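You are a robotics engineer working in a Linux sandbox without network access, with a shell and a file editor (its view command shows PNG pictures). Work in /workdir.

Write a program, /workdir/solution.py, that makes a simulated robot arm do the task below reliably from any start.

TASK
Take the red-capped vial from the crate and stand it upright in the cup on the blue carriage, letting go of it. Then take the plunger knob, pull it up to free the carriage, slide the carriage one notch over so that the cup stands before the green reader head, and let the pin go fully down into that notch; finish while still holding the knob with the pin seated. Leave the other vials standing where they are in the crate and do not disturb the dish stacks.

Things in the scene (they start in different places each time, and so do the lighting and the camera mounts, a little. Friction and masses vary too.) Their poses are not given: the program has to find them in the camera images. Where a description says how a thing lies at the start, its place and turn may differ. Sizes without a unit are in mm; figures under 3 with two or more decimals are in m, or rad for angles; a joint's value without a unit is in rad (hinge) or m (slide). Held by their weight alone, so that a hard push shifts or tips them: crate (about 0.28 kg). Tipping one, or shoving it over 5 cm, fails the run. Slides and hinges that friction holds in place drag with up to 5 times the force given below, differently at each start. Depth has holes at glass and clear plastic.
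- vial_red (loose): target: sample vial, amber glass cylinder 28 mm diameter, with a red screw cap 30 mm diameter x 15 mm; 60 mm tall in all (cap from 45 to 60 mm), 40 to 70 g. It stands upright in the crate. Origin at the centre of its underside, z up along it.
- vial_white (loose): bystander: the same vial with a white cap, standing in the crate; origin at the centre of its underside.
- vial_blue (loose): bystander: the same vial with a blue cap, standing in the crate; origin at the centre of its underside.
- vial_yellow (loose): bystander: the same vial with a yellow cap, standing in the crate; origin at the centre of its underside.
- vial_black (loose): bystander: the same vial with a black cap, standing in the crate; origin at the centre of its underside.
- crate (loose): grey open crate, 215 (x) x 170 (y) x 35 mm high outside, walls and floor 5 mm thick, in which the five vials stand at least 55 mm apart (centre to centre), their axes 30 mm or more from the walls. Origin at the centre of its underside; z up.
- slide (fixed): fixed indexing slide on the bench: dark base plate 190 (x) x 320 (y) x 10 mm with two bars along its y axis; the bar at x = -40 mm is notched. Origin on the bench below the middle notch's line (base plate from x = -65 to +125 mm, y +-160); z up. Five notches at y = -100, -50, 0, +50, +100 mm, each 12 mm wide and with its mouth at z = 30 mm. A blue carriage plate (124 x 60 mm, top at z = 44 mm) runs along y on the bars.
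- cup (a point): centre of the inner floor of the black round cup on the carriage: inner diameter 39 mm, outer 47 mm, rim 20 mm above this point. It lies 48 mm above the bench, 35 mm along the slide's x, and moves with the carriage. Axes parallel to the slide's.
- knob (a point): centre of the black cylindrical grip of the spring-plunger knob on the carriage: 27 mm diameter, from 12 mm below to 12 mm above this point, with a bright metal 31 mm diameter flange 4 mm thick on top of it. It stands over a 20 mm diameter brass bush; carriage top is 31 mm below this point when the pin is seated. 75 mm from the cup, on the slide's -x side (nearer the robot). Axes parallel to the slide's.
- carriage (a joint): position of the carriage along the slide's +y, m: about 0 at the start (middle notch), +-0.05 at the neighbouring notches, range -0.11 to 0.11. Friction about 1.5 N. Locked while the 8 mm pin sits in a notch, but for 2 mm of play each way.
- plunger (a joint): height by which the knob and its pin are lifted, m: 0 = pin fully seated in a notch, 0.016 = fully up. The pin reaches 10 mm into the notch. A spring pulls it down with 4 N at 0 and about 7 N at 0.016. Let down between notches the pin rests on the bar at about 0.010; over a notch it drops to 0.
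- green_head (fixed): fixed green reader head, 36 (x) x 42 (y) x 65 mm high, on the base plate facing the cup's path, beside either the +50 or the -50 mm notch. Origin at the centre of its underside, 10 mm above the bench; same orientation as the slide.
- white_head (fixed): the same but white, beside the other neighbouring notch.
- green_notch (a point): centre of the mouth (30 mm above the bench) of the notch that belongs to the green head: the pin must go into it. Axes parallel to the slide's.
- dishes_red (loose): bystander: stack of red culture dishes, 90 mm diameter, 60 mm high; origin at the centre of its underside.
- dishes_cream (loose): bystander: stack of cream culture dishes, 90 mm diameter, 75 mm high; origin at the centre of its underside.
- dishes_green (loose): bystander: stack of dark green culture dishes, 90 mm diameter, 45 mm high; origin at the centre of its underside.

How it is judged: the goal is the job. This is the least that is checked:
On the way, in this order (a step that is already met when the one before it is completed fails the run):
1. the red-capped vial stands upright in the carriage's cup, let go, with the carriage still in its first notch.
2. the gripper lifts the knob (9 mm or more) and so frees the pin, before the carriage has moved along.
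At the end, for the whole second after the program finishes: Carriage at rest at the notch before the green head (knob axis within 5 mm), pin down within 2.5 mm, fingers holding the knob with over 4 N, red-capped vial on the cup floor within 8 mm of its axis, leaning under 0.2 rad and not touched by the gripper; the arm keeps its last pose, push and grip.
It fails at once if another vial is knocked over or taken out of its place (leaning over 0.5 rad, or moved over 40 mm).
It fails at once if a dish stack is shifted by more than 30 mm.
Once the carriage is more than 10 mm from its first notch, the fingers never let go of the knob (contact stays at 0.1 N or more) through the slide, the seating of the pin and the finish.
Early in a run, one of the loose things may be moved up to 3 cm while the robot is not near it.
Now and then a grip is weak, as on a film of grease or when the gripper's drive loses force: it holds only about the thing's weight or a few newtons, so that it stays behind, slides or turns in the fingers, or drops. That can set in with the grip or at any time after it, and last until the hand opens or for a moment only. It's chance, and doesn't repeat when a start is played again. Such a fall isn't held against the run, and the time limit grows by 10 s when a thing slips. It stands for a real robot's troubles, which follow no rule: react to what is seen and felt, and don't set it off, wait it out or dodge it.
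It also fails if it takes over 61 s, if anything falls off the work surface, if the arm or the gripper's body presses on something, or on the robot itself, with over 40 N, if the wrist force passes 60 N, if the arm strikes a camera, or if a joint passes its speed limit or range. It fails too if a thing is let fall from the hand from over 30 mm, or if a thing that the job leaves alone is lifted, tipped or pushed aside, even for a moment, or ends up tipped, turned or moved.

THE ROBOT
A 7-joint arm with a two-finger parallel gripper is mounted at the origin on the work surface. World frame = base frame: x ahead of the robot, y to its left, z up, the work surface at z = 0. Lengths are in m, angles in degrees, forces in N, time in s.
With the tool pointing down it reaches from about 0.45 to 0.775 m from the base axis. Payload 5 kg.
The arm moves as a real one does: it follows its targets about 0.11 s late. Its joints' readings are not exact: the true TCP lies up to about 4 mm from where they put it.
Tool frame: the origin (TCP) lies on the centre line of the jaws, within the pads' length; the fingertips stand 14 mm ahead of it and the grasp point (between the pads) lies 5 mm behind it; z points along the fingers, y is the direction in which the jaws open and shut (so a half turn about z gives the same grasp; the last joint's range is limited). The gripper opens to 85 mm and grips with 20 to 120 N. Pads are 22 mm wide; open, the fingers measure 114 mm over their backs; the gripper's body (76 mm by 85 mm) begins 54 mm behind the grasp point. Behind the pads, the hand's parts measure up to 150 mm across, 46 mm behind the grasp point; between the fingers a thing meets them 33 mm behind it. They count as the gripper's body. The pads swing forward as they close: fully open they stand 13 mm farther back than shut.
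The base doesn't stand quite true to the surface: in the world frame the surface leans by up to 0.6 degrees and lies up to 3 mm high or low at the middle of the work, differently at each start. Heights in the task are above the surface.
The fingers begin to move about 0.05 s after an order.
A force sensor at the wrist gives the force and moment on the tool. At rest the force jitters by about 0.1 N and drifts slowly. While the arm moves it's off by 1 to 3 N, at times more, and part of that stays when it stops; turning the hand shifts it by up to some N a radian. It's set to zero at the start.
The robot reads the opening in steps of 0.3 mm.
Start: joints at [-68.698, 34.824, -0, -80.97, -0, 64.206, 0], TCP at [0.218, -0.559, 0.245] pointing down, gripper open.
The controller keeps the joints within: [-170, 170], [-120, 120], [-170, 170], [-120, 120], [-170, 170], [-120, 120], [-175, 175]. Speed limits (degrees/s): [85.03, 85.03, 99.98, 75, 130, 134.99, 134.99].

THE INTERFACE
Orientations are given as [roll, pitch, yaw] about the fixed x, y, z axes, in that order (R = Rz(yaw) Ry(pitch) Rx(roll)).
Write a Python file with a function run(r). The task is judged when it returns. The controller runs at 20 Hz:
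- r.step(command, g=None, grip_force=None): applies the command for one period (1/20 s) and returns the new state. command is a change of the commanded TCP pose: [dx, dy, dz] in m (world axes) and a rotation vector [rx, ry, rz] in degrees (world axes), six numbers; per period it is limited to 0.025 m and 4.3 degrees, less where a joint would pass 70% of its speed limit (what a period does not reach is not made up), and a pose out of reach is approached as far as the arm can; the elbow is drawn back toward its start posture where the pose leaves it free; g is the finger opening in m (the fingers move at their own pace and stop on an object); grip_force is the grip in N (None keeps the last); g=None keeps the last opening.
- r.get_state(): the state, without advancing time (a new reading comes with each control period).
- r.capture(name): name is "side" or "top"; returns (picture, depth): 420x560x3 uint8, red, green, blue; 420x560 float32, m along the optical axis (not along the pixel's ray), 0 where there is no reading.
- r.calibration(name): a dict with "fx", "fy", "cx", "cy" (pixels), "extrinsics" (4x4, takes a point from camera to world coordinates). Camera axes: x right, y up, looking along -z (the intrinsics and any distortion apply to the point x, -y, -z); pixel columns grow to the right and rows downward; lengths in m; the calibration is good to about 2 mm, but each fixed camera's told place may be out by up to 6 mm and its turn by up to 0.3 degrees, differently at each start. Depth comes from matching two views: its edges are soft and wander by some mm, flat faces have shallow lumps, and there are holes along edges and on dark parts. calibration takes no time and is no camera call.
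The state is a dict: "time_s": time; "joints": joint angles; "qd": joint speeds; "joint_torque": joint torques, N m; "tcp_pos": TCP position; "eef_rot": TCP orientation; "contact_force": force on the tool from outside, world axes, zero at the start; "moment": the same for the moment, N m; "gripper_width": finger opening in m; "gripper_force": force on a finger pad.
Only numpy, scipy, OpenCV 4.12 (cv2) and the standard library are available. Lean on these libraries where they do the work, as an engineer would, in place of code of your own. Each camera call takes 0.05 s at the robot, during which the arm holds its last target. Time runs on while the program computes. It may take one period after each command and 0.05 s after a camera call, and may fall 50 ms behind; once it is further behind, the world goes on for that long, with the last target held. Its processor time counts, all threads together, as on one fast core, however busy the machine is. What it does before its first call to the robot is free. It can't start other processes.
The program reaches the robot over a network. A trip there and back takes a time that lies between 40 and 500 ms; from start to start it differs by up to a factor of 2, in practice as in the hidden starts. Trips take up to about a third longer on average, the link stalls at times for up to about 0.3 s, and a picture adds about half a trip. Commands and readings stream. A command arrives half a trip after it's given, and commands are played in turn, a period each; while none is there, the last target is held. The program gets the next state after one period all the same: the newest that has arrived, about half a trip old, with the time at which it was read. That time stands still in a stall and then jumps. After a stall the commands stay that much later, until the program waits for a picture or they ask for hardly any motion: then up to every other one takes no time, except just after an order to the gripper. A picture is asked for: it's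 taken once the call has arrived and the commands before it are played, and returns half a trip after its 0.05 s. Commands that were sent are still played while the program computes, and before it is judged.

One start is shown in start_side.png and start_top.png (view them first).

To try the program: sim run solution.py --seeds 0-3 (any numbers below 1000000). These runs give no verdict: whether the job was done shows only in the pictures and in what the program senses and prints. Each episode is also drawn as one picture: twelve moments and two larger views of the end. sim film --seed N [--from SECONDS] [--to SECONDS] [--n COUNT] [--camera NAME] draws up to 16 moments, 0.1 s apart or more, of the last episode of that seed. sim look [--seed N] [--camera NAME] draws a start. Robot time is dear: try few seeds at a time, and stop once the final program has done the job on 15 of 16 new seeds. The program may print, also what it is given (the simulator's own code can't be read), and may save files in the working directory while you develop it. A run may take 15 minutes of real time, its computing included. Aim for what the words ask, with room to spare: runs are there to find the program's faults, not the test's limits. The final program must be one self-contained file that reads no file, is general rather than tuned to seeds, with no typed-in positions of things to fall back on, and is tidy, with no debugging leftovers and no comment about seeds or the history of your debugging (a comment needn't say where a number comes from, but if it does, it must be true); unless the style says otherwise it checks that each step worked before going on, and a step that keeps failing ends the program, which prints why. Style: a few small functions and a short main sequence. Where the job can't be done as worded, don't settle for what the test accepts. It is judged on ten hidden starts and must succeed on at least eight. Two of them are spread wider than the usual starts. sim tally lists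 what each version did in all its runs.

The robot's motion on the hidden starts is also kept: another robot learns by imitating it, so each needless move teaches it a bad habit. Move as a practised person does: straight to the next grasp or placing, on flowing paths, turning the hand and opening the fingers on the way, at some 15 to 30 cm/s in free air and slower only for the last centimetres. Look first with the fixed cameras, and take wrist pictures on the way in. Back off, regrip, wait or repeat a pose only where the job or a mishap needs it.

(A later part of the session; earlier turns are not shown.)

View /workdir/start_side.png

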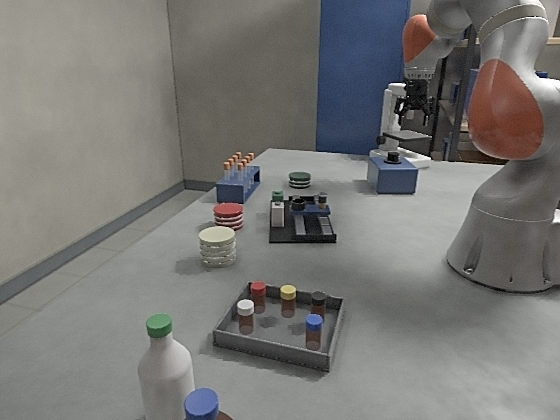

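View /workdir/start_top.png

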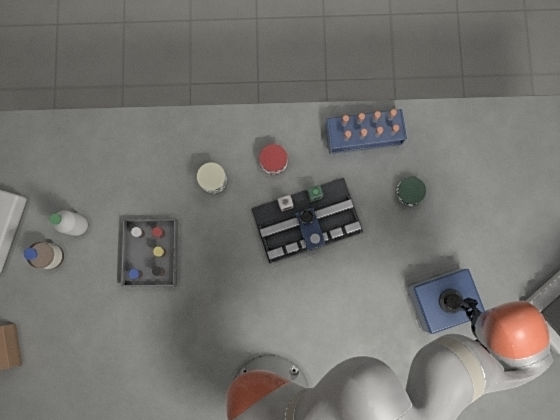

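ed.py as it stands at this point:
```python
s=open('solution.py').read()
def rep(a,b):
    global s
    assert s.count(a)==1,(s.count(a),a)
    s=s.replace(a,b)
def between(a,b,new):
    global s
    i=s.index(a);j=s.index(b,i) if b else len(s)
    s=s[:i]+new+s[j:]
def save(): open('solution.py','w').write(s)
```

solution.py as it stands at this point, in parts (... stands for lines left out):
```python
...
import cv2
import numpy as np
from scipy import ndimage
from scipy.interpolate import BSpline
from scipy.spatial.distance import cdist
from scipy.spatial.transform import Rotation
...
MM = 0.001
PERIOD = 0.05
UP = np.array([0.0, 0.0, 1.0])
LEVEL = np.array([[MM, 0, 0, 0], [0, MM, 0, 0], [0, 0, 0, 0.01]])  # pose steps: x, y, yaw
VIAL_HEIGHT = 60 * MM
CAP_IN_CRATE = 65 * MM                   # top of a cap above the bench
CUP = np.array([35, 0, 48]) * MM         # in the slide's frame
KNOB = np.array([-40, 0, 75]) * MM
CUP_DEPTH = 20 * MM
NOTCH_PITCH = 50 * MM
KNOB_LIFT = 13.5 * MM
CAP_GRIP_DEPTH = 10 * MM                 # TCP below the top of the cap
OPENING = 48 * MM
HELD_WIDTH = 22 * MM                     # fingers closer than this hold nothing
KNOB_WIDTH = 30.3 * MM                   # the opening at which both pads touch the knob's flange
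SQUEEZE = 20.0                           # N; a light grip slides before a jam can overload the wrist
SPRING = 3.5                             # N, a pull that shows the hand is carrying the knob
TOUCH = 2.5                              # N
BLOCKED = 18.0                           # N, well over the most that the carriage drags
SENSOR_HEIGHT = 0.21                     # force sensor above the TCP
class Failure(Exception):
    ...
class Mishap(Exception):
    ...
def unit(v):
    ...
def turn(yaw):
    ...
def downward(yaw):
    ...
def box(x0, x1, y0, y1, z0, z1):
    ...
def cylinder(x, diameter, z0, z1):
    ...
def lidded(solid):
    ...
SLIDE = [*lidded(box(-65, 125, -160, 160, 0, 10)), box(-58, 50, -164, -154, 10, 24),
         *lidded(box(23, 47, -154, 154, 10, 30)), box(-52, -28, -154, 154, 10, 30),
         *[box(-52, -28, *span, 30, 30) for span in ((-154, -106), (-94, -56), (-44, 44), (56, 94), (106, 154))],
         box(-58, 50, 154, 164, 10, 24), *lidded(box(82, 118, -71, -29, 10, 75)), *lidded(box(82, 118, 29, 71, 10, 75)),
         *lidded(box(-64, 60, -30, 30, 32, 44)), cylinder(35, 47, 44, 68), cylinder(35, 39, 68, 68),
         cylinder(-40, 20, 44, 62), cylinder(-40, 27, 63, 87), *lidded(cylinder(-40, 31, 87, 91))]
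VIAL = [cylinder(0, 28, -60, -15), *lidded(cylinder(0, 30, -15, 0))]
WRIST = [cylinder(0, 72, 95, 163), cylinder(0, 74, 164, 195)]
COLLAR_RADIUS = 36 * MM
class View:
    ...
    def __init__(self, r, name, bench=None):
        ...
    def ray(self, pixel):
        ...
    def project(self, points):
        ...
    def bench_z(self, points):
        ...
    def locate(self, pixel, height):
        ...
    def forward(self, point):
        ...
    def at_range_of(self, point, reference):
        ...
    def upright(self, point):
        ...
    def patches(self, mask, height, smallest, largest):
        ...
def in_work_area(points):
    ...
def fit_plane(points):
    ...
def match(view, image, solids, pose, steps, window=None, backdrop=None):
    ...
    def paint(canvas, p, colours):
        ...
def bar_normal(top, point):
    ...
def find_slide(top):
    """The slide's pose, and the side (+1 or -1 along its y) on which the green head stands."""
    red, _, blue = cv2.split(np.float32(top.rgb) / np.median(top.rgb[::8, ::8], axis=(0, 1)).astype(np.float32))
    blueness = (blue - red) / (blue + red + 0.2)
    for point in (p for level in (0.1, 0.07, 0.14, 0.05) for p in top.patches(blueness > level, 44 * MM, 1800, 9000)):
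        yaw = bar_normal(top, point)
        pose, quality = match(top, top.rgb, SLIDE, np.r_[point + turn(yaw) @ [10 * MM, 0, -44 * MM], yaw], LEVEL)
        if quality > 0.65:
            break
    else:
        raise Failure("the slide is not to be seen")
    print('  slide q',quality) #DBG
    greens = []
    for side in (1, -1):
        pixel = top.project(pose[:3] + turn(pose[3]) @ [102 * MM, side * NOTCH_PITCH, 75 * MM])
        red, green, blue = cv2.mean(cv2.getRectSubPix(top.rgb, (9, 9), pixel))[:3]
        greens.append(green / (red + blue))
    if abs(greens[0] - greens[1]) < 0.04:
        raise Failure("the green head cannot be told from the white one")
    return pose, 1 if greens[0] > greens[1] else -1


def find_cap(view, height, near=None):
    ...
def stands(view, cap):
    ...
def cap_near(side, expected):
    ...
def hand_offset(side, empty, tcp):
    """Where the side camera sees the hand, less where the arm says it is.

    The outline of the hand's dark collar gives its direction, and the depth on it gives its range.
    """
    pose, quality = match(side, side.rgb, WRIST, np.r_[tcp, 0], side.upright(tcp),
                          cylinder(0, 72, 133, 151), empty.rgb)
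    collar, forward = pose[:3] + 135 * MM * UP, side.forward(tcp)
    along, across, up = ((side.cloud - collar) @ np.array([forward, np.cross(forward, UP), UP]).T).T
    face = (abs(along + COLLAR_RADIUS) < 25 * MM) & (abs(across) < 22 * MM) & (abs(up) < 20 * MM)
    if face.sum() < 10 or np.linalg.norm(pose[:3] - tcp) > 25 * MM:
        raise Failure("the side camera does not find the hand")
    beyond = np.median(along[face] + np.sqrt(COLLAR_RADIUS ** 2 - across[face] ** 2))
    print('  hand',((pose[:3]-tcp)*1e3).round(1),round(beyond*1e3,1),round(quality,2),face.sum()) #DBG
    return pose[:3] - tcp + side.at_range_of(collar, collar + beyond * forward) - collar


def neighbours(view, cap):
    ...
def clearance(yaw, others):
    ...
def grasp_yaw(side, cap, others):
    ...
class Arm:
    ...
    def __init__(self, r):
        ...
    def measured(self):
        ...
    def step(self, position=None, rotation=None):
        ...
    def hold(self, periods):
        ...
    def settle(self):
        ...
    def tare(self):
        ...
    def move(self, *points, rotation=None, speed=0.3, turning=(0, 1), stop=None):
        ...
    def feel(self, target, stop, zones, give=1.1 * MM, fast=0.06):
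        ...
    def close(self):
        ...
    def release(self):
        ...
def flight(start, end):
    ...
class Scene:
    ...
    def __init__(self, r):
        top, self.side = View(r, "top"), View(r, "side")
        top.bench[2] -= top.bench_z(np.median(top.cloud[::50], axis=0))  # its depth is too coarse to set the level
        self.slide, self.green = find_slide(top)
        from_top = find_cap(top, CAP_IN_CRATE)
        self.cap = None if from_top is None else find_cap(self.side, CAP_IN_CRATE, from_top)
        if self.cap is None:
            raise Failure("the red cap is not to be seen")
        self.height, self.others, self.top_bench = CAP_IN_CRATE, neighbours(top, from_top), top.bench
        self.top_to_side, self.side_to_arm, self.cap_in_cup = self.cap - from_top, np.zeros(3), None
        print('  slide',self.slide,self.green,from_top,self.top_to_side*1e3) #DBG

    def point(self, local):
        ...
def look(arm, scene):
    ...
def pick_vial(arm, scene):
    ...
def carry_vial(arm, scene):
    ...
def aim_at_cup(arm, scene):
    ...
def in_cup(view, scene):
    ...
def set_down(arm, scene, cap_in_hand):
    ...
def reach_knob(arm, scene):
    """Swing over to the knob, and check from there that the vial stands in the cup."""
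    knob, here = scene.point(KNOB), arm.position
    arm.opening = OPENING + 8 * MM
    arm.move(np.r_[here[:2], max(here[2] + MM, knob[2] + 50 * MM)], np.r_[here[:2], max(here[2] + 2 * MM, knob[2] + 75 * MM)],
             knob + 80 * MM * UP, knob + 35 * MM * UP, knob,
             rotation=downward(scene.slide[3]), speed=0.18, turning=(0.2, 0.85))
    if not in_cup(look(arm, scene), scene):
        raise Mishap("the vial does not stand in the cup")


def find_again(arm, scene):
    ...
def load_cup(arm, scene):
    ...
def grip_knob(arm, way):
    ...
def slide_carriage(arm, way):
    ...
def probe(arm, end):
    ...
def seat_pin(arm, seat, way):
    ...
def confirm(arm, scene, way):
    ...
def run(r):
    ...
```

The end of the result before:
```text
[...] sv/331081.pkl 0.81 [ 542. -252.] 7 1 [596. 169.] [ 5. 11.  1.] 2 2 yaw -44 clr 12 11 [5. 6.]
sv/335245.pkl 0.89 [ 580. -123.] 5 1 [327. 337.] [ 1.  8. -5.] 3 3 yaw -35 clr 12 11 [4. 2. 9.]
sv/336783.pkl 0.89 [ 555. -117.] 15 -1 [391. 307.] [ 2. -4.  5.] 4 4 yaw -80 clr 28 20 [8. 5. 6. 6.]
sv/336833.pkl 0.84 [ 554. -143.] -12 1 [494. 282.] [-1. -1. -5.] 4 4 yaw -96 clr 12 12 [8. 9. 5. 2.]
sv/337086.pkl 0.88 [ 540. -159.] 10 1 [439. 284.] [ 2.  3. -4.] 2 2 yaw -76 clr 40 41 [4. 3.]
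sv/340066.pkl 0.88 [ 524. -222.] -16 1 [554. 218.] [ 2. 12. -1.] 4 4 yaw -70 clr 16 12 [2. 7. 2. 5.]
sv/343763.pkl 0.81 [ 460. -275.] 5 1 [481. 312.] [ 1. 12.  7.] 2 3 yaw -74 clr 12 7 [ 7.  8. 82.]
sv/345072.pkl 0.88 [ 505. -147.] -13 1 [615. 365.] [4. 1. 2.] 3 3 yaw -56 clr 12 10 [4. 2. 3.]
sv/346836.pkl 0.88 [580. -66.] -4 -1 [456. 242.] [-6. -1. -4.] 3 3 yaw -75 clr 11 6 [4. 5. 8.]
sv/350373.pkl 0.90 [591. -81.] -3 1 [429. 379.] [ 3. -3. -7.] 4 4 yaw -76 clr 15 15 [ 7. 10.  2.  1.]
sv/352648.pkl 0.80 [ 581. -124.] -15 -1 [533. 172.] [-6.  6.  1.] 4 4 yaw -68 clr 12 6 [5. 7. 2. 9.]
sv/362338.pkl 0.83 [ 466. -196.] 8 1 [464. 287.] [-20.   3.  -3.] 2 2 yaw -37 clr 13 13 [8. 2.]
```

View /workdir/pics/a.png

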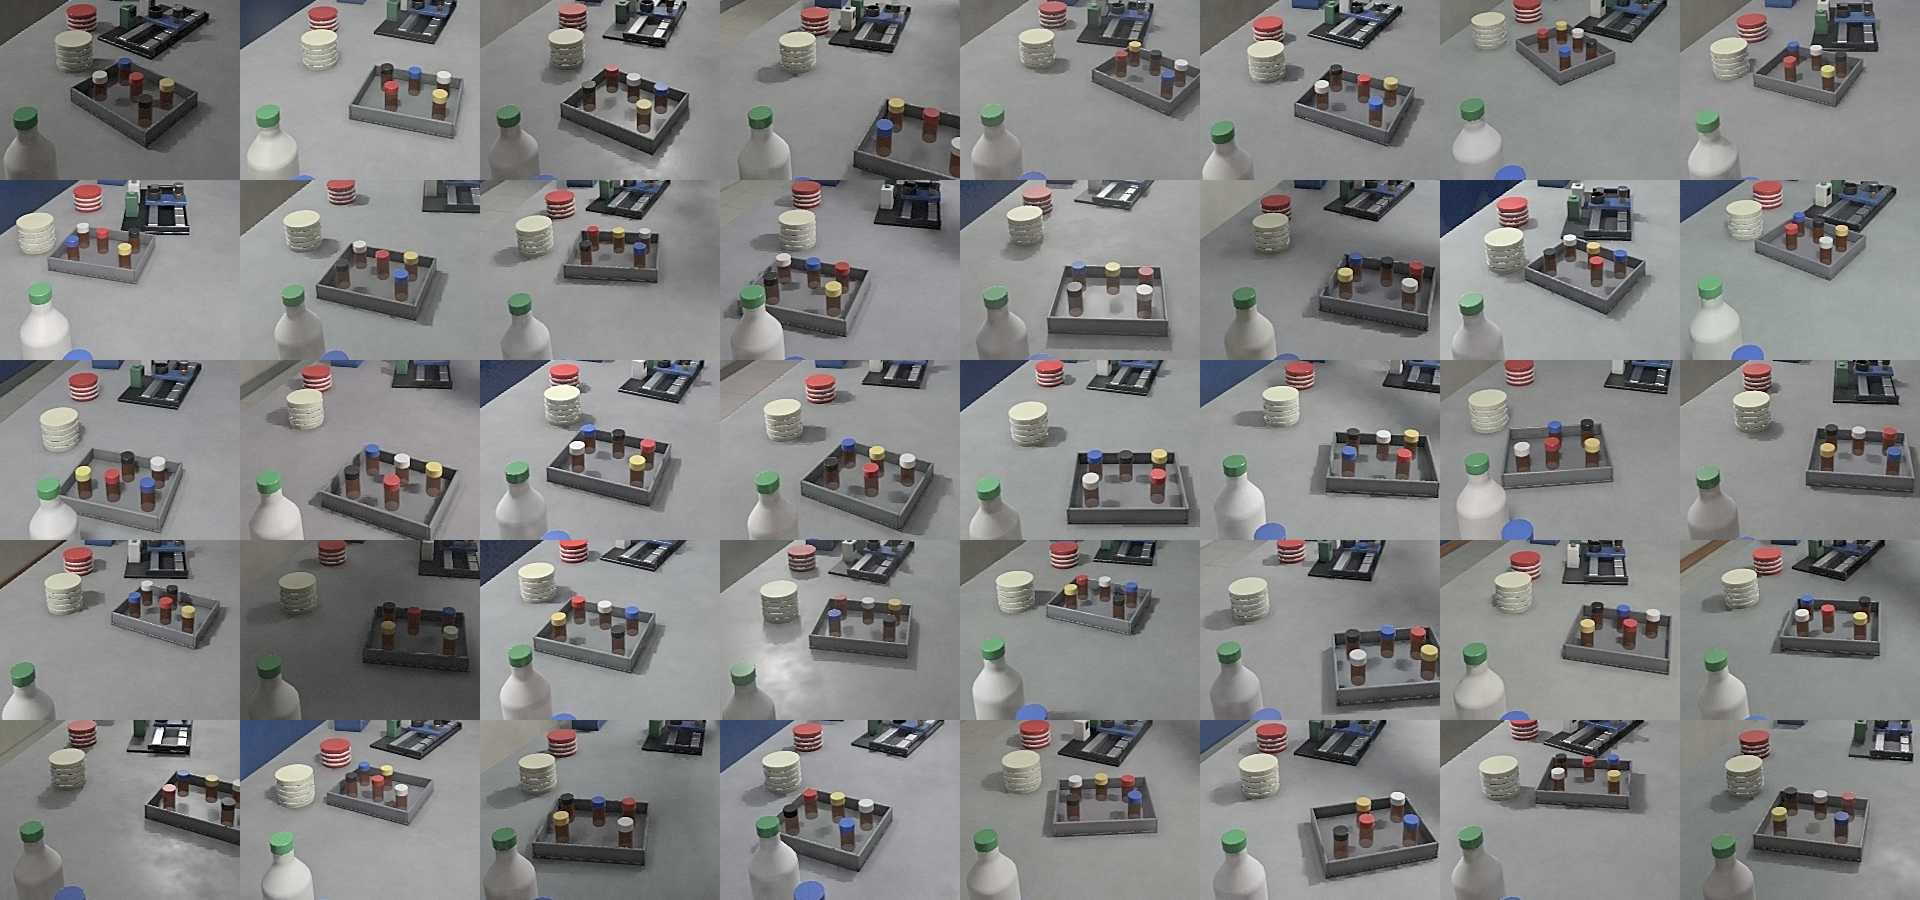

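```bash
cd /workdir; python3 - <<'E'
from ed import *
import ed
rep("OPENING = 48 * MM","OPENING = 46 * MM")
rep("arm.opening = OPENING + 8 * MM","arm.opening = KNOB_OPENING")
rep("OPENING = 46 * MM","OPENING = 46 * MM                        # around the vial\nKNOB_OPENING = 56 * MM")
rep('''        self.height, self.others, self.top_bench = CAP_IN_CRATE, neighbours(top, from_top), top.bench
''','''        self.others = np.vstack([neighbours(top, from_top), neighbours(self.side, self.cap)])
        self.height, self.top_bench = CAP_IN_CRATE, top.bench
''')
rep("if quality > 0.65:","if quality > 0.62:")
rep("pose, quality = match(side, side.rgb, WRIST, np.r_[tcp, 0], side.upright(tcp),\n                          cylinder(0, 72, 133, 151), empty.rgb)","pose, _ = match(side, side.rgb, WRIST, np.r_[tcp, 0], side.upright(tcp), cylinder(0, 72, 133, 151), empty.rgb)")
open('dbg_solution.py','w').write(ed.s)
ed.s=''.join(l for l in ed.s.splitlines(True) if '#DBG' not in l)
save()
E
cat solution.py; python3 - <<'E'
import pickle,numpy as np
log,_,_=pickle.load(open('data/r314191.pkl','rb'))
P=np.array([s['tcp_pos'] for *_,s in log]);t=np.array([s['time_s'] for *_,s in log])
g=np.arange(.3,17,.2);Q=np.array([np.interp(g,t,p) for p in P.T]).T
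print(' '.join('%d'%v for v in np.linalg.norm(np.diff(Q,axis=0),axis=1)/.2*1e3))
E
```

```text
"""Stand the red-capped vial in the carriage's cup, then index the carriage to the green head.

The top camera maps the bench. The side camera, which sees hand and work together, ties that map
to the arm. The wrist force guides every contact.
"""
import cv2
import numpy as np
from scipy import ndimage
from scipy.interpolate import BSpline
from scipy.spatial.distance import cdist
from scipy.spatial.transform import Rotation

cv2.setNumThreads(1)

MM = 0.001
PERIOD = 0.05
UP = np.array([0.0, 0.0, 1.0])
LEVEL = np.array([[MM, 0, 0, 0], [0, MM, 0, 0], [0, 0, 0, 0.01]])  # pose steps: x, y, yaw

VIAL_HEIGHT = 60 * MM
CAP_IN_CRATE = 65 * MM                   # top of a cap above the bench
CUP = np.array([35, 0, 48]) * MM         # in the slide's frame
KNOB = np.array([-40, 0, 75]) * MM
CUP_DEPTH = 20 * MM
NOTCH_PITCH = 50 * MM
KNOB_LIFT = 13.5 * MM
CAP_GRIP_DEPTH = 10 * MM                 # TCP below the top of the cap
OPENING = 46 * MM                        # around the vial
KNOB_OPENING = 56 * MM
HELD_WIDTH = 22 * MM                     # fingers closer than this hold nothing
KNOB_WIDTH = 30.3 * MM                   # the opening at which both pads touch the knob's flange
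SQUEEZE = 20.0                           # N; a light grip slides before a jam can overload the wrist
SPRING = 3.5                             # N, a pull that shows the hand is carrying the knob
TOUCH = 2.5                              # N
BLOCKED = 18.0                           # N, well over the most that the carriage drags
SENSOR_HEIGHT = 0.21                     # force sensor above the TCP


class Failure(Exception):
    """A step that cannot be completed."""


class Mishap(Exception):
    """A step that went wrong and is worth another try."""


def unit(v):
    return v / np.linalg.norm(v)


def turn(yaw):
    return Rotation.from_rotvec(yaw * UP).as_matrix()


def downward(yaw):
    return Rotation.from_euler("xyz", [np.pi, 0, yaw])


def box(x0, x1, y0, y1, z0, z1):
    return np.array([[x, y, z] for z in (z0, z1) for x in (x0, x1) for y in (y0, y1)]) * MM


def cylinder(x, diameter, z0, z1):
    rim = x + diameter / 2 * np.exp(2j * np.pi * np.arange(20) / 20)
    return np.array([[p.real, p.imag, z] for z in (z0, z1) for p in rim]) * MM


def lidded(solid):
    """A solid and its top face, which is lit differently."""
    return solid, solid[len(solid) // 2:]


# Convex solids in painting order. Origins: the slide's own, the top of the cap, the TCP.
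SLIDE = [*lidded(box(-65, 125, -160, 160, 0, 10)), box(-58, 50, -164, -154, 10, 24),
         *lidded(box(23, 47, -154, 154, 10, 30)), box(-52, -28, -154, 154, 10, 30),
         *[box(-52, -28, *span, 30, 30) for span in ((-154, -106), (-94, -56), (-44, 44), (56, 94), (106, 154))],
         box(-58, 50, 154, 164, 10, 24), *lidded(box(82, 118, -71, -29, 10, 75)), *lidded(box(82, 118, 29, 71, 10, 75)),
         *lidded(box(-64, 60, -30, 30, 32, 44)), cylinder(35, 47, 44, 68), cylinder(35, 39, 68, 68),
         cylinder(-40, 20, 44, 62), cylinder(-40, 27, 63, 87), *lidded(cylinder(-40, 31, 87, 91))]
VIAL = [cylinder(0, 28, -60, -15), *lidded(cylinder(0, 30, -15, 0))]
WRIST = [cylinder(0, 72, 95, 163), cylinder(0, 74, 164, 195)]
COLLAR_RADIUS = 36 * MM


# ---------------------------------------------------------------- seeing

class View:
    """One picture with its geometry; `bench` is the work surface's plane as this camera sees it."""

    def __init__(self, r, name, bench=None):
        self.rgb, depth = r.capture(name)
        self.red = cv2.subtract(self.rgb[..., 0], self.rgb[..., 1])
        cal = r.calibration(name)
        pose = np.asarray(cal["extrinsics"])
        self.axes, self.eye = pose[:3, :3] * [1, -1, -1], pose[:3, 3]
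        self.focal, self.centre = np.array([cal["fx"], cal["fy"]]), np.array([cal["cx"], cal["cy"]])
        pixels = np.argwhere(depth > 0)[:, ::-1]
        cloud = self.eye + self.ray(pixels) * depth[depth > 0][:, None]
        self.cloud = cloud[in_work_area(cloud)]
        self.bench = fit_plane(self.cloud[abs(self.cloud[:, 2]) < 0.03][::5]) if bench is None else bench
        self.heights = self.cloud[:, 2] - self.bench_z(self.cloud)

    def ray(self, pixel):
        return (pixel - self.centre) / self.focal @ self.axes[:, :2].T + self.axes[:, 2]

    def project(self, points):
        local = (points - self.eye) @ self.axes
        return local[..., :2] / local[..., 2:] * self.focal + self.centre

    def bench_z(self, points):
        return points[..., :2] @ self.bench[:2] + self.bench[2]

    def locate(self, pixel, height):
        """The point seen at a pixel, given its height above the bench."""
        ray, normal = self.ray(pixel), np.r_[-self.bench[:2], 1]
        return self.eye + ray * (height + self.bench[2] - self.eye @ normal) / (ray @ normal)

    def forward(self, point):
        """The level direction from the camera toward a point."""
        return unit((point - self.eye) * [1, 1, 0])

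    def at_range_of(self, point, reference):
        """The point moved along its line of sight to the level range of another."""
        forward = self.forward(reference)
        return self.eye + (point - self.eye) * ((reference - self.eye) @ forward) / ((point - self.eye) @ forward)

    def upright(self, point):
        """Pose steps that keep the level range: sideways and up."""
        return np.c_[[np.cross(self.forward(point), UP), UP], [0, 0]] * MM

    def patches(self, mask, height, smallest, largest):
        """Centres of the mask's patches whose area, in square mm, is within the limits."""
        _, _, stats, centres = cv2.connectedComponentsWithStats(np.uint8(mask))
        for count, pixel in zip(stats[1:, cv2.CC_STAT_AREA], centres[1:]):
            point = self.locate(pixel, height)
            area = count * ((point - self.eye) @ self.axes[:, 2] / self.focal[0] / MM) ** 2
            if smallest < area < largest and in_work_area(point):
                yield point


def in_work_area(points):
    x, y = points[..., 0], points[..., 1]
    return (x > 0.22) & (abs(y) < 0.6) & (x * x + y * y < 0.9 ** 2)


def fit_plane(points):
    terms, keep = np.c_[points[:, :2], np.ones(len(points))], slice(None)
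    for _ in range(5):
        plane = np.linalg.lstsq(terms[keep], points[keep, 2], rcond=None)[0]
        error = abs(points[:, 2] - terms @ plane)
        keep = error < 3 * np.median(error)
    return plane


def match(view, image, solids, pose, steps, window=None, backdrop=None):
    """Refine a pose (x, y, z, yaw) along `steps` until the painted solids explain the image best.

    Each solid is painted in the mean colour of the pixels it covers, over a flat ground or a
    backdrop. Returns the pose and the share of the image's variance that is explained.
    """
    fine, size = 4, np.array(image.shape[1::-1])
    pixels = lambda points, p: view.project(points @ turn(p[3]).T + p[:3])
    corners = pixels(np.vstack(solids) if window is None else window, pose)
    low = np.clip(corners.min(0).astype(int) - 5, 0, size - 4)
    high = np.clip(corners.max(0).astype(int) + 6, low + 4, size)
    enlarge = lambda a: a[low[1]:high[1], low[0]:high[0]].repeat(fine, 0).repeat(fine, 1)
    shrink = lambda a: cv2.GaussianBlur(np.float32(cv2.resize(a, high - low, interpolation=cv2.INTER_AREA)), (0, 0), 0.8)

    def paint(canvas, p, colours):
        for solid, colour in zip(solids, colours):
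            outline = ((pixels(solid, p) - low + 0.5) * fine - 0.5) * 16
            cv2.fillConvexPoly(canvas, cv2.convexHull(np.int32(outline.round())), colour, shift=4)
        return canvas

    large = enlarge(image)
    seen = shrink(large)
    for _ in range(12):
        labels = paint(np.zeros(large.shape[:2], np.uint8), pose, range(1, len(solids) + 1))
        colours = [cv2.mean(large, np.uint8(labels == n)) for n in range(len(solids) + 1)]
        ground = cv2.add(np.zeros_like(large), colours[0]) if backdrop is None else enlarge(backdrop)
        render = lambda p: shrink(paint(ground.copy(), p, colours[1:]))
        error = (seen - render(pose)).ravel()
        slopes = np.array([(render(pose + s) - render(pose - s)).ravel() / 2 for s in steps])
        change = np.clip(np.linalg.lstsq(slopes @ slopes.T, slopes @ error, rcond=None)[0], -4, 4)
        pose = pose + change @ steps
        if abs(change).max() < 0.15:
            break
    return pose, 1 - error.var() / (seen.var(axis=(0, 1)).mean() + 1e-6)


def bar_normal(top, point):
    """The slide's yaw, from the dominant direction of the edges around the carriage."""
    pixel = top.project(point)
    patch = cv2.getRectSubPix(top.rgb[..., 1].copy(), (90, 50), pixel, patchType=cv2.CV_32F)
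    slope = cv2.Scharr(patch, -1, 1, 0) + 1j * cv2.Scharr(patch, -1, 0, 1)
    angle = np.angle((slope ** 2).sum()) / 2
    normal = top.locate(pixel + [np.cos(angle), np.sin(angle)], 0) - top.locate(pixel, 0)
    return np.arctan(normal[1] / normal[0])


def find_slide(top):
    """The slide's pose, and the side (+1 or -1 along its y) on which the green head stands."""
    red, _, blue = cv2.split(np.float32(top.rgb) / np.median(top.rgb[::8, ::8], axis=(0, 1)).astype(np.float32))
    blueness = (blue - red) / (blue + red + 0.2)
    for point in (p for level in (0.1, 0.07, 0.14, 0.05) for p in top.patches(blueness > level, 44 * MM, 1800, 9000)):
        yaw = bar_normal(top, point)
        pose, quality = match(top, top.rgb, SLIDE, np.r_[point + turn(yaw) @ [10 * MM, 0, -44 * MM], yaw], LEVEL)
        if quality > 0.62:
            break
    else:
        raise Failure("the slide is not to be seen")
    greens = []
    for side in (1, -1):
        pixel = top.project(pose[:3] + turn(pose[3]) @ [102 * MM, side * NOTCH_PITCH, 75 * MM])
        red, green, blue = cv2.mean(cv2.getRectSubPix(top.rgb, (9, 9), pixel))[:3]
        greens.append(green / (red + blue))
    if abs(greens[0] - greens[1]) < 0.04:
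        raise Failure("the green head cannot be told from the white one")
    return pose, 1 if greens[0] > greens[1] else -1


def find_cap(view, height, near=None):
    """Top of the red cap of an upright vial, taken to be `height` above the bench, or None."""
    not_orange = np.int16(view.rgb[..., 1]) - view.rgb[..., 2] < 0.2 * view.red + 2
    for level in (45, 32, 22, 15):
        points = [p for p in view.patches(not_orange & (view.red > level), height - 6 * MM, 200, 1800)
                  if near is None or np.linalg.norm((p - near)[:2]) < 0.055]
        fits = [match(view, view.red, VIAL, np.r_[p + 6 * MM * UP, 0], LEVEL[:2]) for p in points]
        pose, quality = max(fits, key=lambda fit: fit[1], default=(None, 0))
        if quality > 0.7:
            return pose[:3]
    return None


def stands(view, cap):
    """Whether the depth agrees that there is a cap at this point."""
    return (np.linalg.norm(view.cloud - cap, axis=1) < 22 * MM).sum() > 10


def cap_near(side, expected):
    """The top of the red cap, at the range at which it is expected, or None."""
    fits = [match(side, side.red, VIAL, np.r_[expected - drop * UP, 0], side.upright(expected)) for drop in (0, 14 * MM)]
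    pose, quality = max(fits, key=lambda fit: fit[1])
    red = cv2.getRectSubPix(side.red, (5, 5), side.project(pose[:3] - 7 * MM * UP)).mean()
    return pose[:3] if quality > 0.6 and red > 8 else None


def hand_offset(side, empty, tcp):
    """Where the side camera sees the hand, less where the arm says it is.

    The outline of the hand's dark collar gives its direction, and the depth on it gives its range.
    """
    pose, _ = match(side, side.rgb, WRIST, np.r_[tcp, 0], side.upright(tcp), cylinder(0, 72, 133, 151), empty.rgb)
    collar, forward = pose[:3] + 135 * MM * UP, side.forward(tcp)
    along, across, up = ((side.cloud - collar) @ np.array([forward, np.cross(forward, UP), UP]).T).T
    face = (abs(along + COLLAR_RADIUS) < 25 * MM) & (abs(across) < 22 * MM) & (abs(up) < 20 * MM)
    if face.sum() < 10 or np.linalg.norm(pose[:3] - tcp) > 25 * MM:
        raise Failure("the side camera does not find the hand")
    beyond = np.median(along[face] + np.sqrt(COLLAR_RADIUS ** 2 - across[face] ** 2))
    return pose[:3] - tcp + side.at_range_of(collar, collar + beyond * forward) - collar


def neighbours(view, cap):
    """Where the other things about as high as the red cap stand, relative to it."""
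    cell, cells = 2 * MM, 100
    points = view.cloud[(view.heights > 45 * MM) & (view.heights < 85 * MM), :2] - cap[:2]
    grid = np.histogram2d(*points.T, cells, [[-cell * cells / 2, cell * cells / 2]] * 2)[0]
    grid = ndimage.gaussian_filter(grid, 3.5)
    centres = (np.indices(grid.shape).transpose(1, 2, 0) + 0.5 - cells / 2) * cell
    distance = np.linalg.norm(centres, axis=2)
    own = np.where(distance < 20 * MM, grid, 0)
    peaks = (grid == ndimage.maximum_filter(grid, 13)) & (grid > 0.25 * own.max()) & (distance > 35 * MM)
    return centres[peaks] + 8 * MM * unit(cap - view.eye)[:2]  # the depth lies on the caps' near sides


def clearance(yaw, others):
    """The least gap between the open fingers and the other vials."""
    local = abs(others @ turn(yaw)[:2, :2])
    gaps = np.maximum(local - [12 * MM, OPENING / 2 + 15 * MM], 0)
    return np.linalg.norm(gaps, axis=1).min(initial=1.0) - 15 * MM


def grasp_yaw(side, cap, others):
    """A yaw that keeps the fingers off the neighbours and, if it can, leaves the cap in sight."""
    sight = cap - side.eye
    facing = np.arctan2(sight[1], sight[0])
    turns = np.radians(np.arange(-90, 90, 3))
    costs = [abs(np.sin(t)) + 0.05 * abs(t) + 0.25 * max(12 - clearance(facing + t, others) / MM, 0) for t in turns]
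    yaw = facing + turns[np.argmin(costs)]
    last_joint = np.arctan2(cap[1], cap[0]) - yaw
    return yaw if last_joint < np.radians(160) else yaw + np.pi


# ---------------------------------------------------------------- moving

class Arm:
    """The commanded pose, and smooth motion of it."""

    def __init__(self, r):
        self.r, self.state = r, r.get_state()
        self.position, self.rotation = self.measured()
        self.home, self.opening, self.zero = self.position, None, np.zeros(6)

    force = property(lambda self: self.state["contact_force"] - self.zero[:3])
    moment = property(lambda self: self.state["moment"] - self.zero[3:])
    width = property(lambda self: self.state["gripper_width"])
    empty = property(lambda self: self.width < HELD_WIDTH)
    slack = property(lambda self: self.state["gripper_force"] < SQUEEZE / 3)

    def measured(self):
        return np.array(self.state["tcp_pos"]), Rotation.from_euler("xyz", self.state["eef_rot"], degrees=True)

    def step(self, position=None, rotation=None):
        position = self.position if position is None else position
        rotation = self.rotation if rotation is None else rotation
        command = np.r_[position - self.position, (rotation * self.rotation.inv()).as_rotvec(degrees=True)]
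        self.state = self.r.step(command, self.opening, SQUEEZE)
        self.position, self.rotation = position, rotation
< truncated lines 319-353 >
...peed, np.linalg.norm(swing) / np.radians(75) / (turning[1] - turning[0]))
        ramp = min(0.2 + 1.5 * speed, 0.15 + cruise)
        times = np.arange(PERIOD / 2, cruise + ramp, PERIOD)
        pace = np.sin(np.pi / 2 * np.minimum(np.minimum(times, times[::-1]) / ramp, 1)) ** 2
        for share in np.cumsum(pace) / pace.sum():
            turned = np.interp(share, turning, (0, 1))
            self.step(np.array([np.interp(share * along[-1], along, c) for c in curve.T]),
                      Rotation.from_rotvec(swing * turned) * start)
            if stop and stop():
                return False
        return True

    def feel(self, target, stop, zones, give=1.1 * MM, fast=0.06):
        """Go straight to `target`, carefully within the `zones`. True if `stop` ended it early.

        A zone is a pair of points between which contact may come. There the command never leads
        the measured position by more than `give`, which bounds the force however late the link is.
        """
        start, heading = self.position, unit(target - self.position)
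        along = lambda point: (point - start) @ heading
        done, speed, slow = 0.0, 0.0, give / 0.16
        for _ in range(200):
            reached = along(self.state["tcp_pos"])
            ahead = [along(first) for first, last in zones if reached < along(last)]
            if not ahead and done > along(target) - 1e-6 or reached > along(target) - 0.4 * MM:
                return False
            speed = min(fast, speed + 0.015, slow + 7 * max(min(ahead + [along(target)]) - done, 0))
            limit = min([max(first, reached) + give for first in ahead] + [along(target)])
            done = max(done, min(done + speed * PERIOD, limit))
            self.step(start + done * heading)
            if stop():
                self.step(start + along(self.state["tcp_pos"]) * heading)
                return True
        raise Failure("the arm is held up")

    def close(self):
        """Shut the fingers and wait until they stop."""
        self.opening = 0.0
        widths = [self.width]
        for _ in range(40):
            self.step()
            widths.append(self.width)
            if self.state["gripper_force"] > SQUEEZE / 2 or len(widths) > 14 and widths[-4] - widths[-1] < 0.5 * MM:
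                return

    def release(self):
        """Open the fingers and wait until they are clear."""
        self.opening = OPENING
        for _ in range(40):
            self.step()
            if self.width > 34 * MM:
                return
        raise Failure("the fingers do not open")


def flight(start, end):
    """Waypoints that come down on `end` from above and, on a long way, keep clear of the arm's base."""
    if np.linalg.norm(end - start) < 0.15:
        return [end]
    middle = (start + end)[:2] / 2
    return [np.r_[unit(middle) * max(np.linalg.norm(middle), 0.53), 0.2], end + 0.05 * UP, end]


# ---------------------------------------------------------------- the vial

class Scene:
    """What is known of the bench. The slide is mapped from above; `cap` is as the side camera sees it."""

    def __init__(self, r):
        top, self.side = View(r, "top"), View(r, "side")
        top.bench[2] -= top.bench_z(np.median(top.cloud[::50], axis=0))  # its depth is too coarse to set the level
        self.slide, self.green = find_slide(top)
        from_top = find_cap(top, CAP_IN_CRATE)
        self.cap = None if from_top is None else find_cap(self.side, CAP_IN_CRATE, from_top)
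        if self.cap is None:
            raise Failure("the red cap is not to be seen")
        self.others = np.vstack([neighbours(top, from_top), neighbours(self.side, self.cap)])
        self.height, self.top_bench = CAP_IN_CRATE, top.bench
        self.top_to_side, self.side_to_arm, self.cap_in_cup = self.cap - from_top, np.zeros(3), None

    def point(self, local):
        """A point of the slide in the arm's coordinates."""
        origin = self.slide[:3] + self.top_to_side
        origin[2] = self.side.bench_z(origin)
        return origin + self.side_to_arm + turn(self.slide[3]) @ local


def look(arm, scene):
    arm.settle()
    return View(arm.r, "side", scene.side.bench)


def pick_vial(arm, scene):
    """Fly to the vial, correct the aim with one side picture, and grip its cap."""
    yaw = grasp_yaw(scene.side, scene.cap, scene.others)
    hover = np.r_[scene.cap[:2], scene.height + 55 * MM]
    arm.opening = OPENING
    arm.move(*flight(arm.position, hover), rotation=downward(yaw), turning=(0, 0.9))
    view = look(arm, scene)
    seen = find_cap(view, scene.height, scene.cap)
    if seen is None:
        raise Mishap("the red cap is not where it was")
    others = neighbours(view, seen)
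    newcomer = (cdist(others, scene.others).min(axis=1, initial=1.0) > 15 * MM).any()
    if (newcomer or np.linalg.norm(seen - scene.cap) > 5 * MM) and clearance(yaw, others) < 9 * MM:
        yaw, scene.others = grasp_yaw(view, seen, others), others
    offset = hand_offset(view, scene.side, arm.position)
    scene.cap, scene.side_to_arm = seen, -offset
    grip = seen - offset - CAP_GRIP_DEPTH * UP
    arm.tare()
    arm.move(grip + 55 * MM * UP, grip + 45 * MM * UP, grip, rotation=downward(yaw), speed=0.15, turning=(0, 0.4),
             stop=lambda: arm.force[2] > 8)
    if arm.position[2] > grip[2] + MM:
        raise Mishap("a finger met something on the way down to the vial")
    arm.settle()
    arm.close()


def carry_vial(arm, scene):
    """Lift the vial out and bring it over the cup. If the grip fades at once, put it back."""
    start, cup = arm.position, scene.point(CUP)
    above = cup + (CUP_DEPTH + VIAL_HEIGHT - CAP_GRIP_DEPTH + 25 * MM) * UP
    sight = scene.side.forward(cup)
    lost = lambda: arm.empty or arm.slack and arm.position[2] < start[2] + 45 * MM
    if arm.move(start + 50 * MM * UP, np.r_[start[:2], 0.19], np.r_[above[:2], 0.2], above, speed=0.28,
                rotation=downward(np.arctan2(sight[1], sight[0])), turning=(0.2, 0.9), stop=lost):
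        return
    if not arm.empty and arm.position[2] > start[2] + MM:
        arm.feel(start, lambda: arm.force[2] > 2 * TOUCH or arm.empty, [(start + 3 * MM * UP, start)])
    raise Mishap("the vial slipped in the fingers")


def aim_at_cup(arm, scene):
    """Line up slide, hand and held vial in one side picture; return the cap's place relative to the TCP."""
    view = look(arm, scene)
    offset = hand_offset(view, scene.side, arm.position)
    guess = scene.point(np.zeros(3)) + offset
    error = match(scene.side, scene.side.rgb, SLIDE, np.r_[guess, scene.slide[3]], view.upright(guess))[0][:3] - guess
    scene.cap_in_cup = scene.point(CUP) + offset + error * [1, 1, 0.5] + VIAL_HEIGHT * UP
    scene.side_to_arm[:2] += error[:2]
    expected = arm.position + offset + CAP_GRIP_DEPTH * UP
    cap = cap_near(view, expected)
    if arm.empty:
        raise Mishap("the vial slipped out of the fingers")
    if cap is None:
        return CAP_GRIP_DEPTH * UP
    sag = expected[2] - cap[2] + min(error[2], 0)
    sideways = (cap - expected)[:2] / 2  # the cap and the hand's centre line are seen about equally well
    return np.r_[sideways, CAP_GRIP_DEPTH - (sag if sag > 4 * MM else 0)]


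def in_cup(view, scene):
    cap = None if scene.cap_in_cup is None else cap_near(view, scene.cap_in_cup)
    return cap is not None and np.linalg.norm(cap - scene.cap_in_cup) < 10 * MM


def set_down(arm, scene, cap_in_hand):
    """Lower the vial to the cup's floor and let go. If it meets the rim, shift it away from that side."""
    arm.tare()
    goal, doubt = scene.point(CUP) + VIAL_HEIGHT * UP - cap_in_hand, 2.5 * MM * UP
    for _ in range(5):
        rim, lowest = goal + CUP_DEPTH * UP, goal - 6 * MM * UP
        arm.move(rim + 7 * MM * UP, speed=0.1)
        arm.feel(lowest, lambda: arm.force[2] > TOUCH or arm.empty, [(rim + doubt, rim - doubt), (goal + doubt, lowest)],
                 give=1.4 * MM)
        moment = arm.moment + np.cross((SENSOR_HEIGHT + VIAL_HEIGHT - CAP_GRIP_DEPTH) * UP, arm.force)
        if arm.position[2] < goal[2] + 7 * MM or arm.empty or in_cup(look(arm, scene), scene):
            return arm.release()
        print("the vial met the cup's rim; shifting it")
        arm.move(arm.position + 3 * MM * UP, speed=0.05)
        shift = -4 * MM * unit(np.cross(UP, moment))
        goal, scene.side_to_arm = goal + shift, scene.side_to_arm + shift
    raise Failure("the vial keeps meeting the cup's rim")


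def reach_knob(arm, scene):
    """Swing over to the knob, and check from there that the vial stands in the cup."""
    knob, here = scene.point(KNOB), arm.position
    arm.opening = KNOB_OPENING
    arm.move(np.r_[here[:2], max(here[2] + MM, knob[2] + 50 * MM)], np.r_[here[:2], max(here[2] + 2 * MM, knob[2] + 75 * MM)],
             knob + 80 * MM * UP, knob + 35 * MM * UP, knob,
             rotation=downward(scene.slide[3]), speed=0.18, turning=(0.2, 0.85))
    if not in_cup(look(arm, scene), scene):
        raise Mishap("the vial does not stand in the cup")


def find_again(arm, scene):
    """After a mishap: let go, rise and look for the vial. True if it has ended up in the cup."""
    arm.release()
    arm.move(np.r_[arm.position[:2], max(arm.position[2] + 10 * MM, 0.135)], speed=0.15)
    view = look(arm, scene)
    if in_cup(view, scene):
        return True
    cap = find_cap(view, scene.height, scene.cap)
    if cap is None or not stands(view, cap):
        arm.move(arm.position + 0.05 * UP, flight(arm.position, arm.home)[0], arm.home)
        view, top = look(arm, scene), View(arm.r, "top", scene.top_bench)
        from_top = find_cap(top, CAP_IN_CRATE)
        cap = None if from_top is None else find_cap(view, CAP_IN_CRATE, from_top + scene.top_to_side)
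        cap = None if cap is None else view.at_range_of(cap, from_top + scene.top_to_side)
        if cap is None or cap[2] - view.bench_z(cap) < VIAL_HEIGHT - 8 * MM:
            raise Failure("the vial has fallen over or is out of sight, and cannot be taken again")
        scene.height, scene.others = cap[2] - view.bench_z(cap), neighbours(top, from_top)
    scene.cap = cap
    return False


def load_cup(arm, scene):
    """Stand the vial in the cup; ends with the open hand around the knob."""
    loaded = False
    for _ in range(4):
        try:
            if not loaded:
                pick_vial(arm, scene)
                carry_vial(arm, scene)
                set_down(arm, scene, aim_at_cup(arm, scene))
            return reach_knob(arm, scene)
        except Mishap as mishap:
            print(f"{mishap}; looking again")
            loaded = find_again(arm, scene)
    raise Failure("the vial could not be stood in the cup")


# ---------------------------------------------------------------- the knob

def grip_knob(arm, way):
    """Close gently on the knob, centring the hand on it as soon as one finger touches."""
    arm.tare()
    centre = None
    for arm.opening in np.arange(KNOB_WIDTH + 17 * MM, KNOB_WIDTH - 4 * MM, -1.6 * MM):
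        arm.step(centre)
        if centre is None and arm.state["gripper_force"] > 0.2 and abs(arm.force @ way) > 0.6:
            centre = arm.position + way * np.sign(arm.force @ way) * max(arm.width + 0.5 * MM - KNOB_WIDTH, 0) / 2
    arm.close()


def slide_carriage(arm, way):
    """Lift the knob and slide it one notch along `way`; return the TCP position that seats the pin there."""
    travel = (NOTCH_PITCH + 0.6 * MM) * way  # a little over, as the hand gives under the drag
    for _ in range(4):
        grip_knob(arm, way)
        start, raised = arm.position, arm.position + KNOB_LIFT * UP
        arm.move(raised, speed=0.05)
        arm.settle()
        moved = lambda: (arm.state["tcp_pos"] - raised) @ way - max(arm.width - KNOB_WIDTH, 0) / 2
        weak = lambda: arm.slack or arm.width > KNOB_WIDTH + 5 * MM
        stuck = lambda: -arm.force @ way > BLOCKED or weak() and moved() < 3.5 * MM
        if not weak() and arm.force[2] < -SPRING:
            arm.feel(raised + travel, stuck, [(raised, raised + 3.5 * MM * way)], give=2.4 * MM, fast=0.1)
            if moved() > 6 * MM:
                return start + travel
        print("the knob slipped before the pin was free; taking it again")
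        arm.move(raised, speed=0.05)
        arm.release()
        arm.move(start, speed=0.08)
        arm.settle()
    raise Failure("the pin does not come free")


def probe(arm, end):
    """Draw the pin along the bar toward `end`: "notch" if it drops in, "wall" if it is in already, else None."""
    heading, width = unit(end - arm.position), arm.width
    walled = lambda: -arm.force @ heading > BLOCKED or arm.width > width + 5 * MM
    if not arm.feel(end, lambda: arm.force[2] < -SPRING or walled(), [(arm.position, end)], give=2.4 * MM, fast=0.01):
        return None
    found = "wall" if walled() else "notch"
    arm.move(arm.position + (-2.5 if found == "wall" else 1) * MM * heading, speed=0.02)
    return found


def seat_pin(arm, seat, way):
    """Lower the pin into the notch. If the hand stops high, feel along the bar for the notch or its walls."""
    lowest, found = seat - 3 * MM * UP, None
    zones = [(seat + KNOB_LIFT * UP, seat + 9 * MM * UP), (seat + MM * UP, lowest)]
    deep = lambda: arm.position[2] < seat[2] + 5 * MM
    for _ in range(4):
        landed = arm.feel(np.r_[arm.position[:2], lowest[2]], lambda: arm.force[2] > (TOUCH if deep() else -0.5), zones)
        if found == "wall" or landed and deep():
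            return
        print("the pin is not felt to seat; feeling for the notch")
        arm.step(arm.position - 0.3 * MM * UP)
        arm.hold(5)
        over, reach = np.r_[seat[:2], arm.position[2]], 7 * MM + max(arm.width - KNOB_WIDTH, 0) / 2
        found = probe(arm, over + reach * way) or probe(arm, over - reach * way)
        if not found:
            raise Failure("the pin does not find the notch")
    raise Failure("the pin does not go down")


def confirm(arm, scene, way):
    """Check that the knob is still held and that the vial has arrived before the green head."""
    scene.cap_in_cup = scene.cap_in_cup + NOTCH_PITCH * way
    if not in_cup(look(arm, scene), scene):
        raise Failure("the vial is not seen before the green head")
    if arm.empty or arm.state["gripper_force"] < 4:
        raise Failure("the pin is down, but the grip on the knob is weak")


def run(r):
    arm = Arm(r)
    try:
        scene = Scene(r)
        load_cup(arm, scene)
        way = turn(scene.slide[3])[:, 1] * scene.green
        seat_pin(arm, slide_carriage(arm, way), way)
        confirm(arm, scene, way)
        print("done")
    except Failure as failure:
        print(f"stopped: {failure}")
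14 101 231 295 300 300 299 300 299 299 299 300 299 299 299 294 225 94 11 1 42 128 120 33 1 0 39 155 252 249 276 277 277 277 277 261 166 51 2 8 59 24 19 8 7 7 8 35 31 9 7 2 0 24 93 116 122 126 115 125 119 62 7 0 0 0 1 10 40 15 7 13 21 70 89 46 6 6 6 8 26 10 1
```

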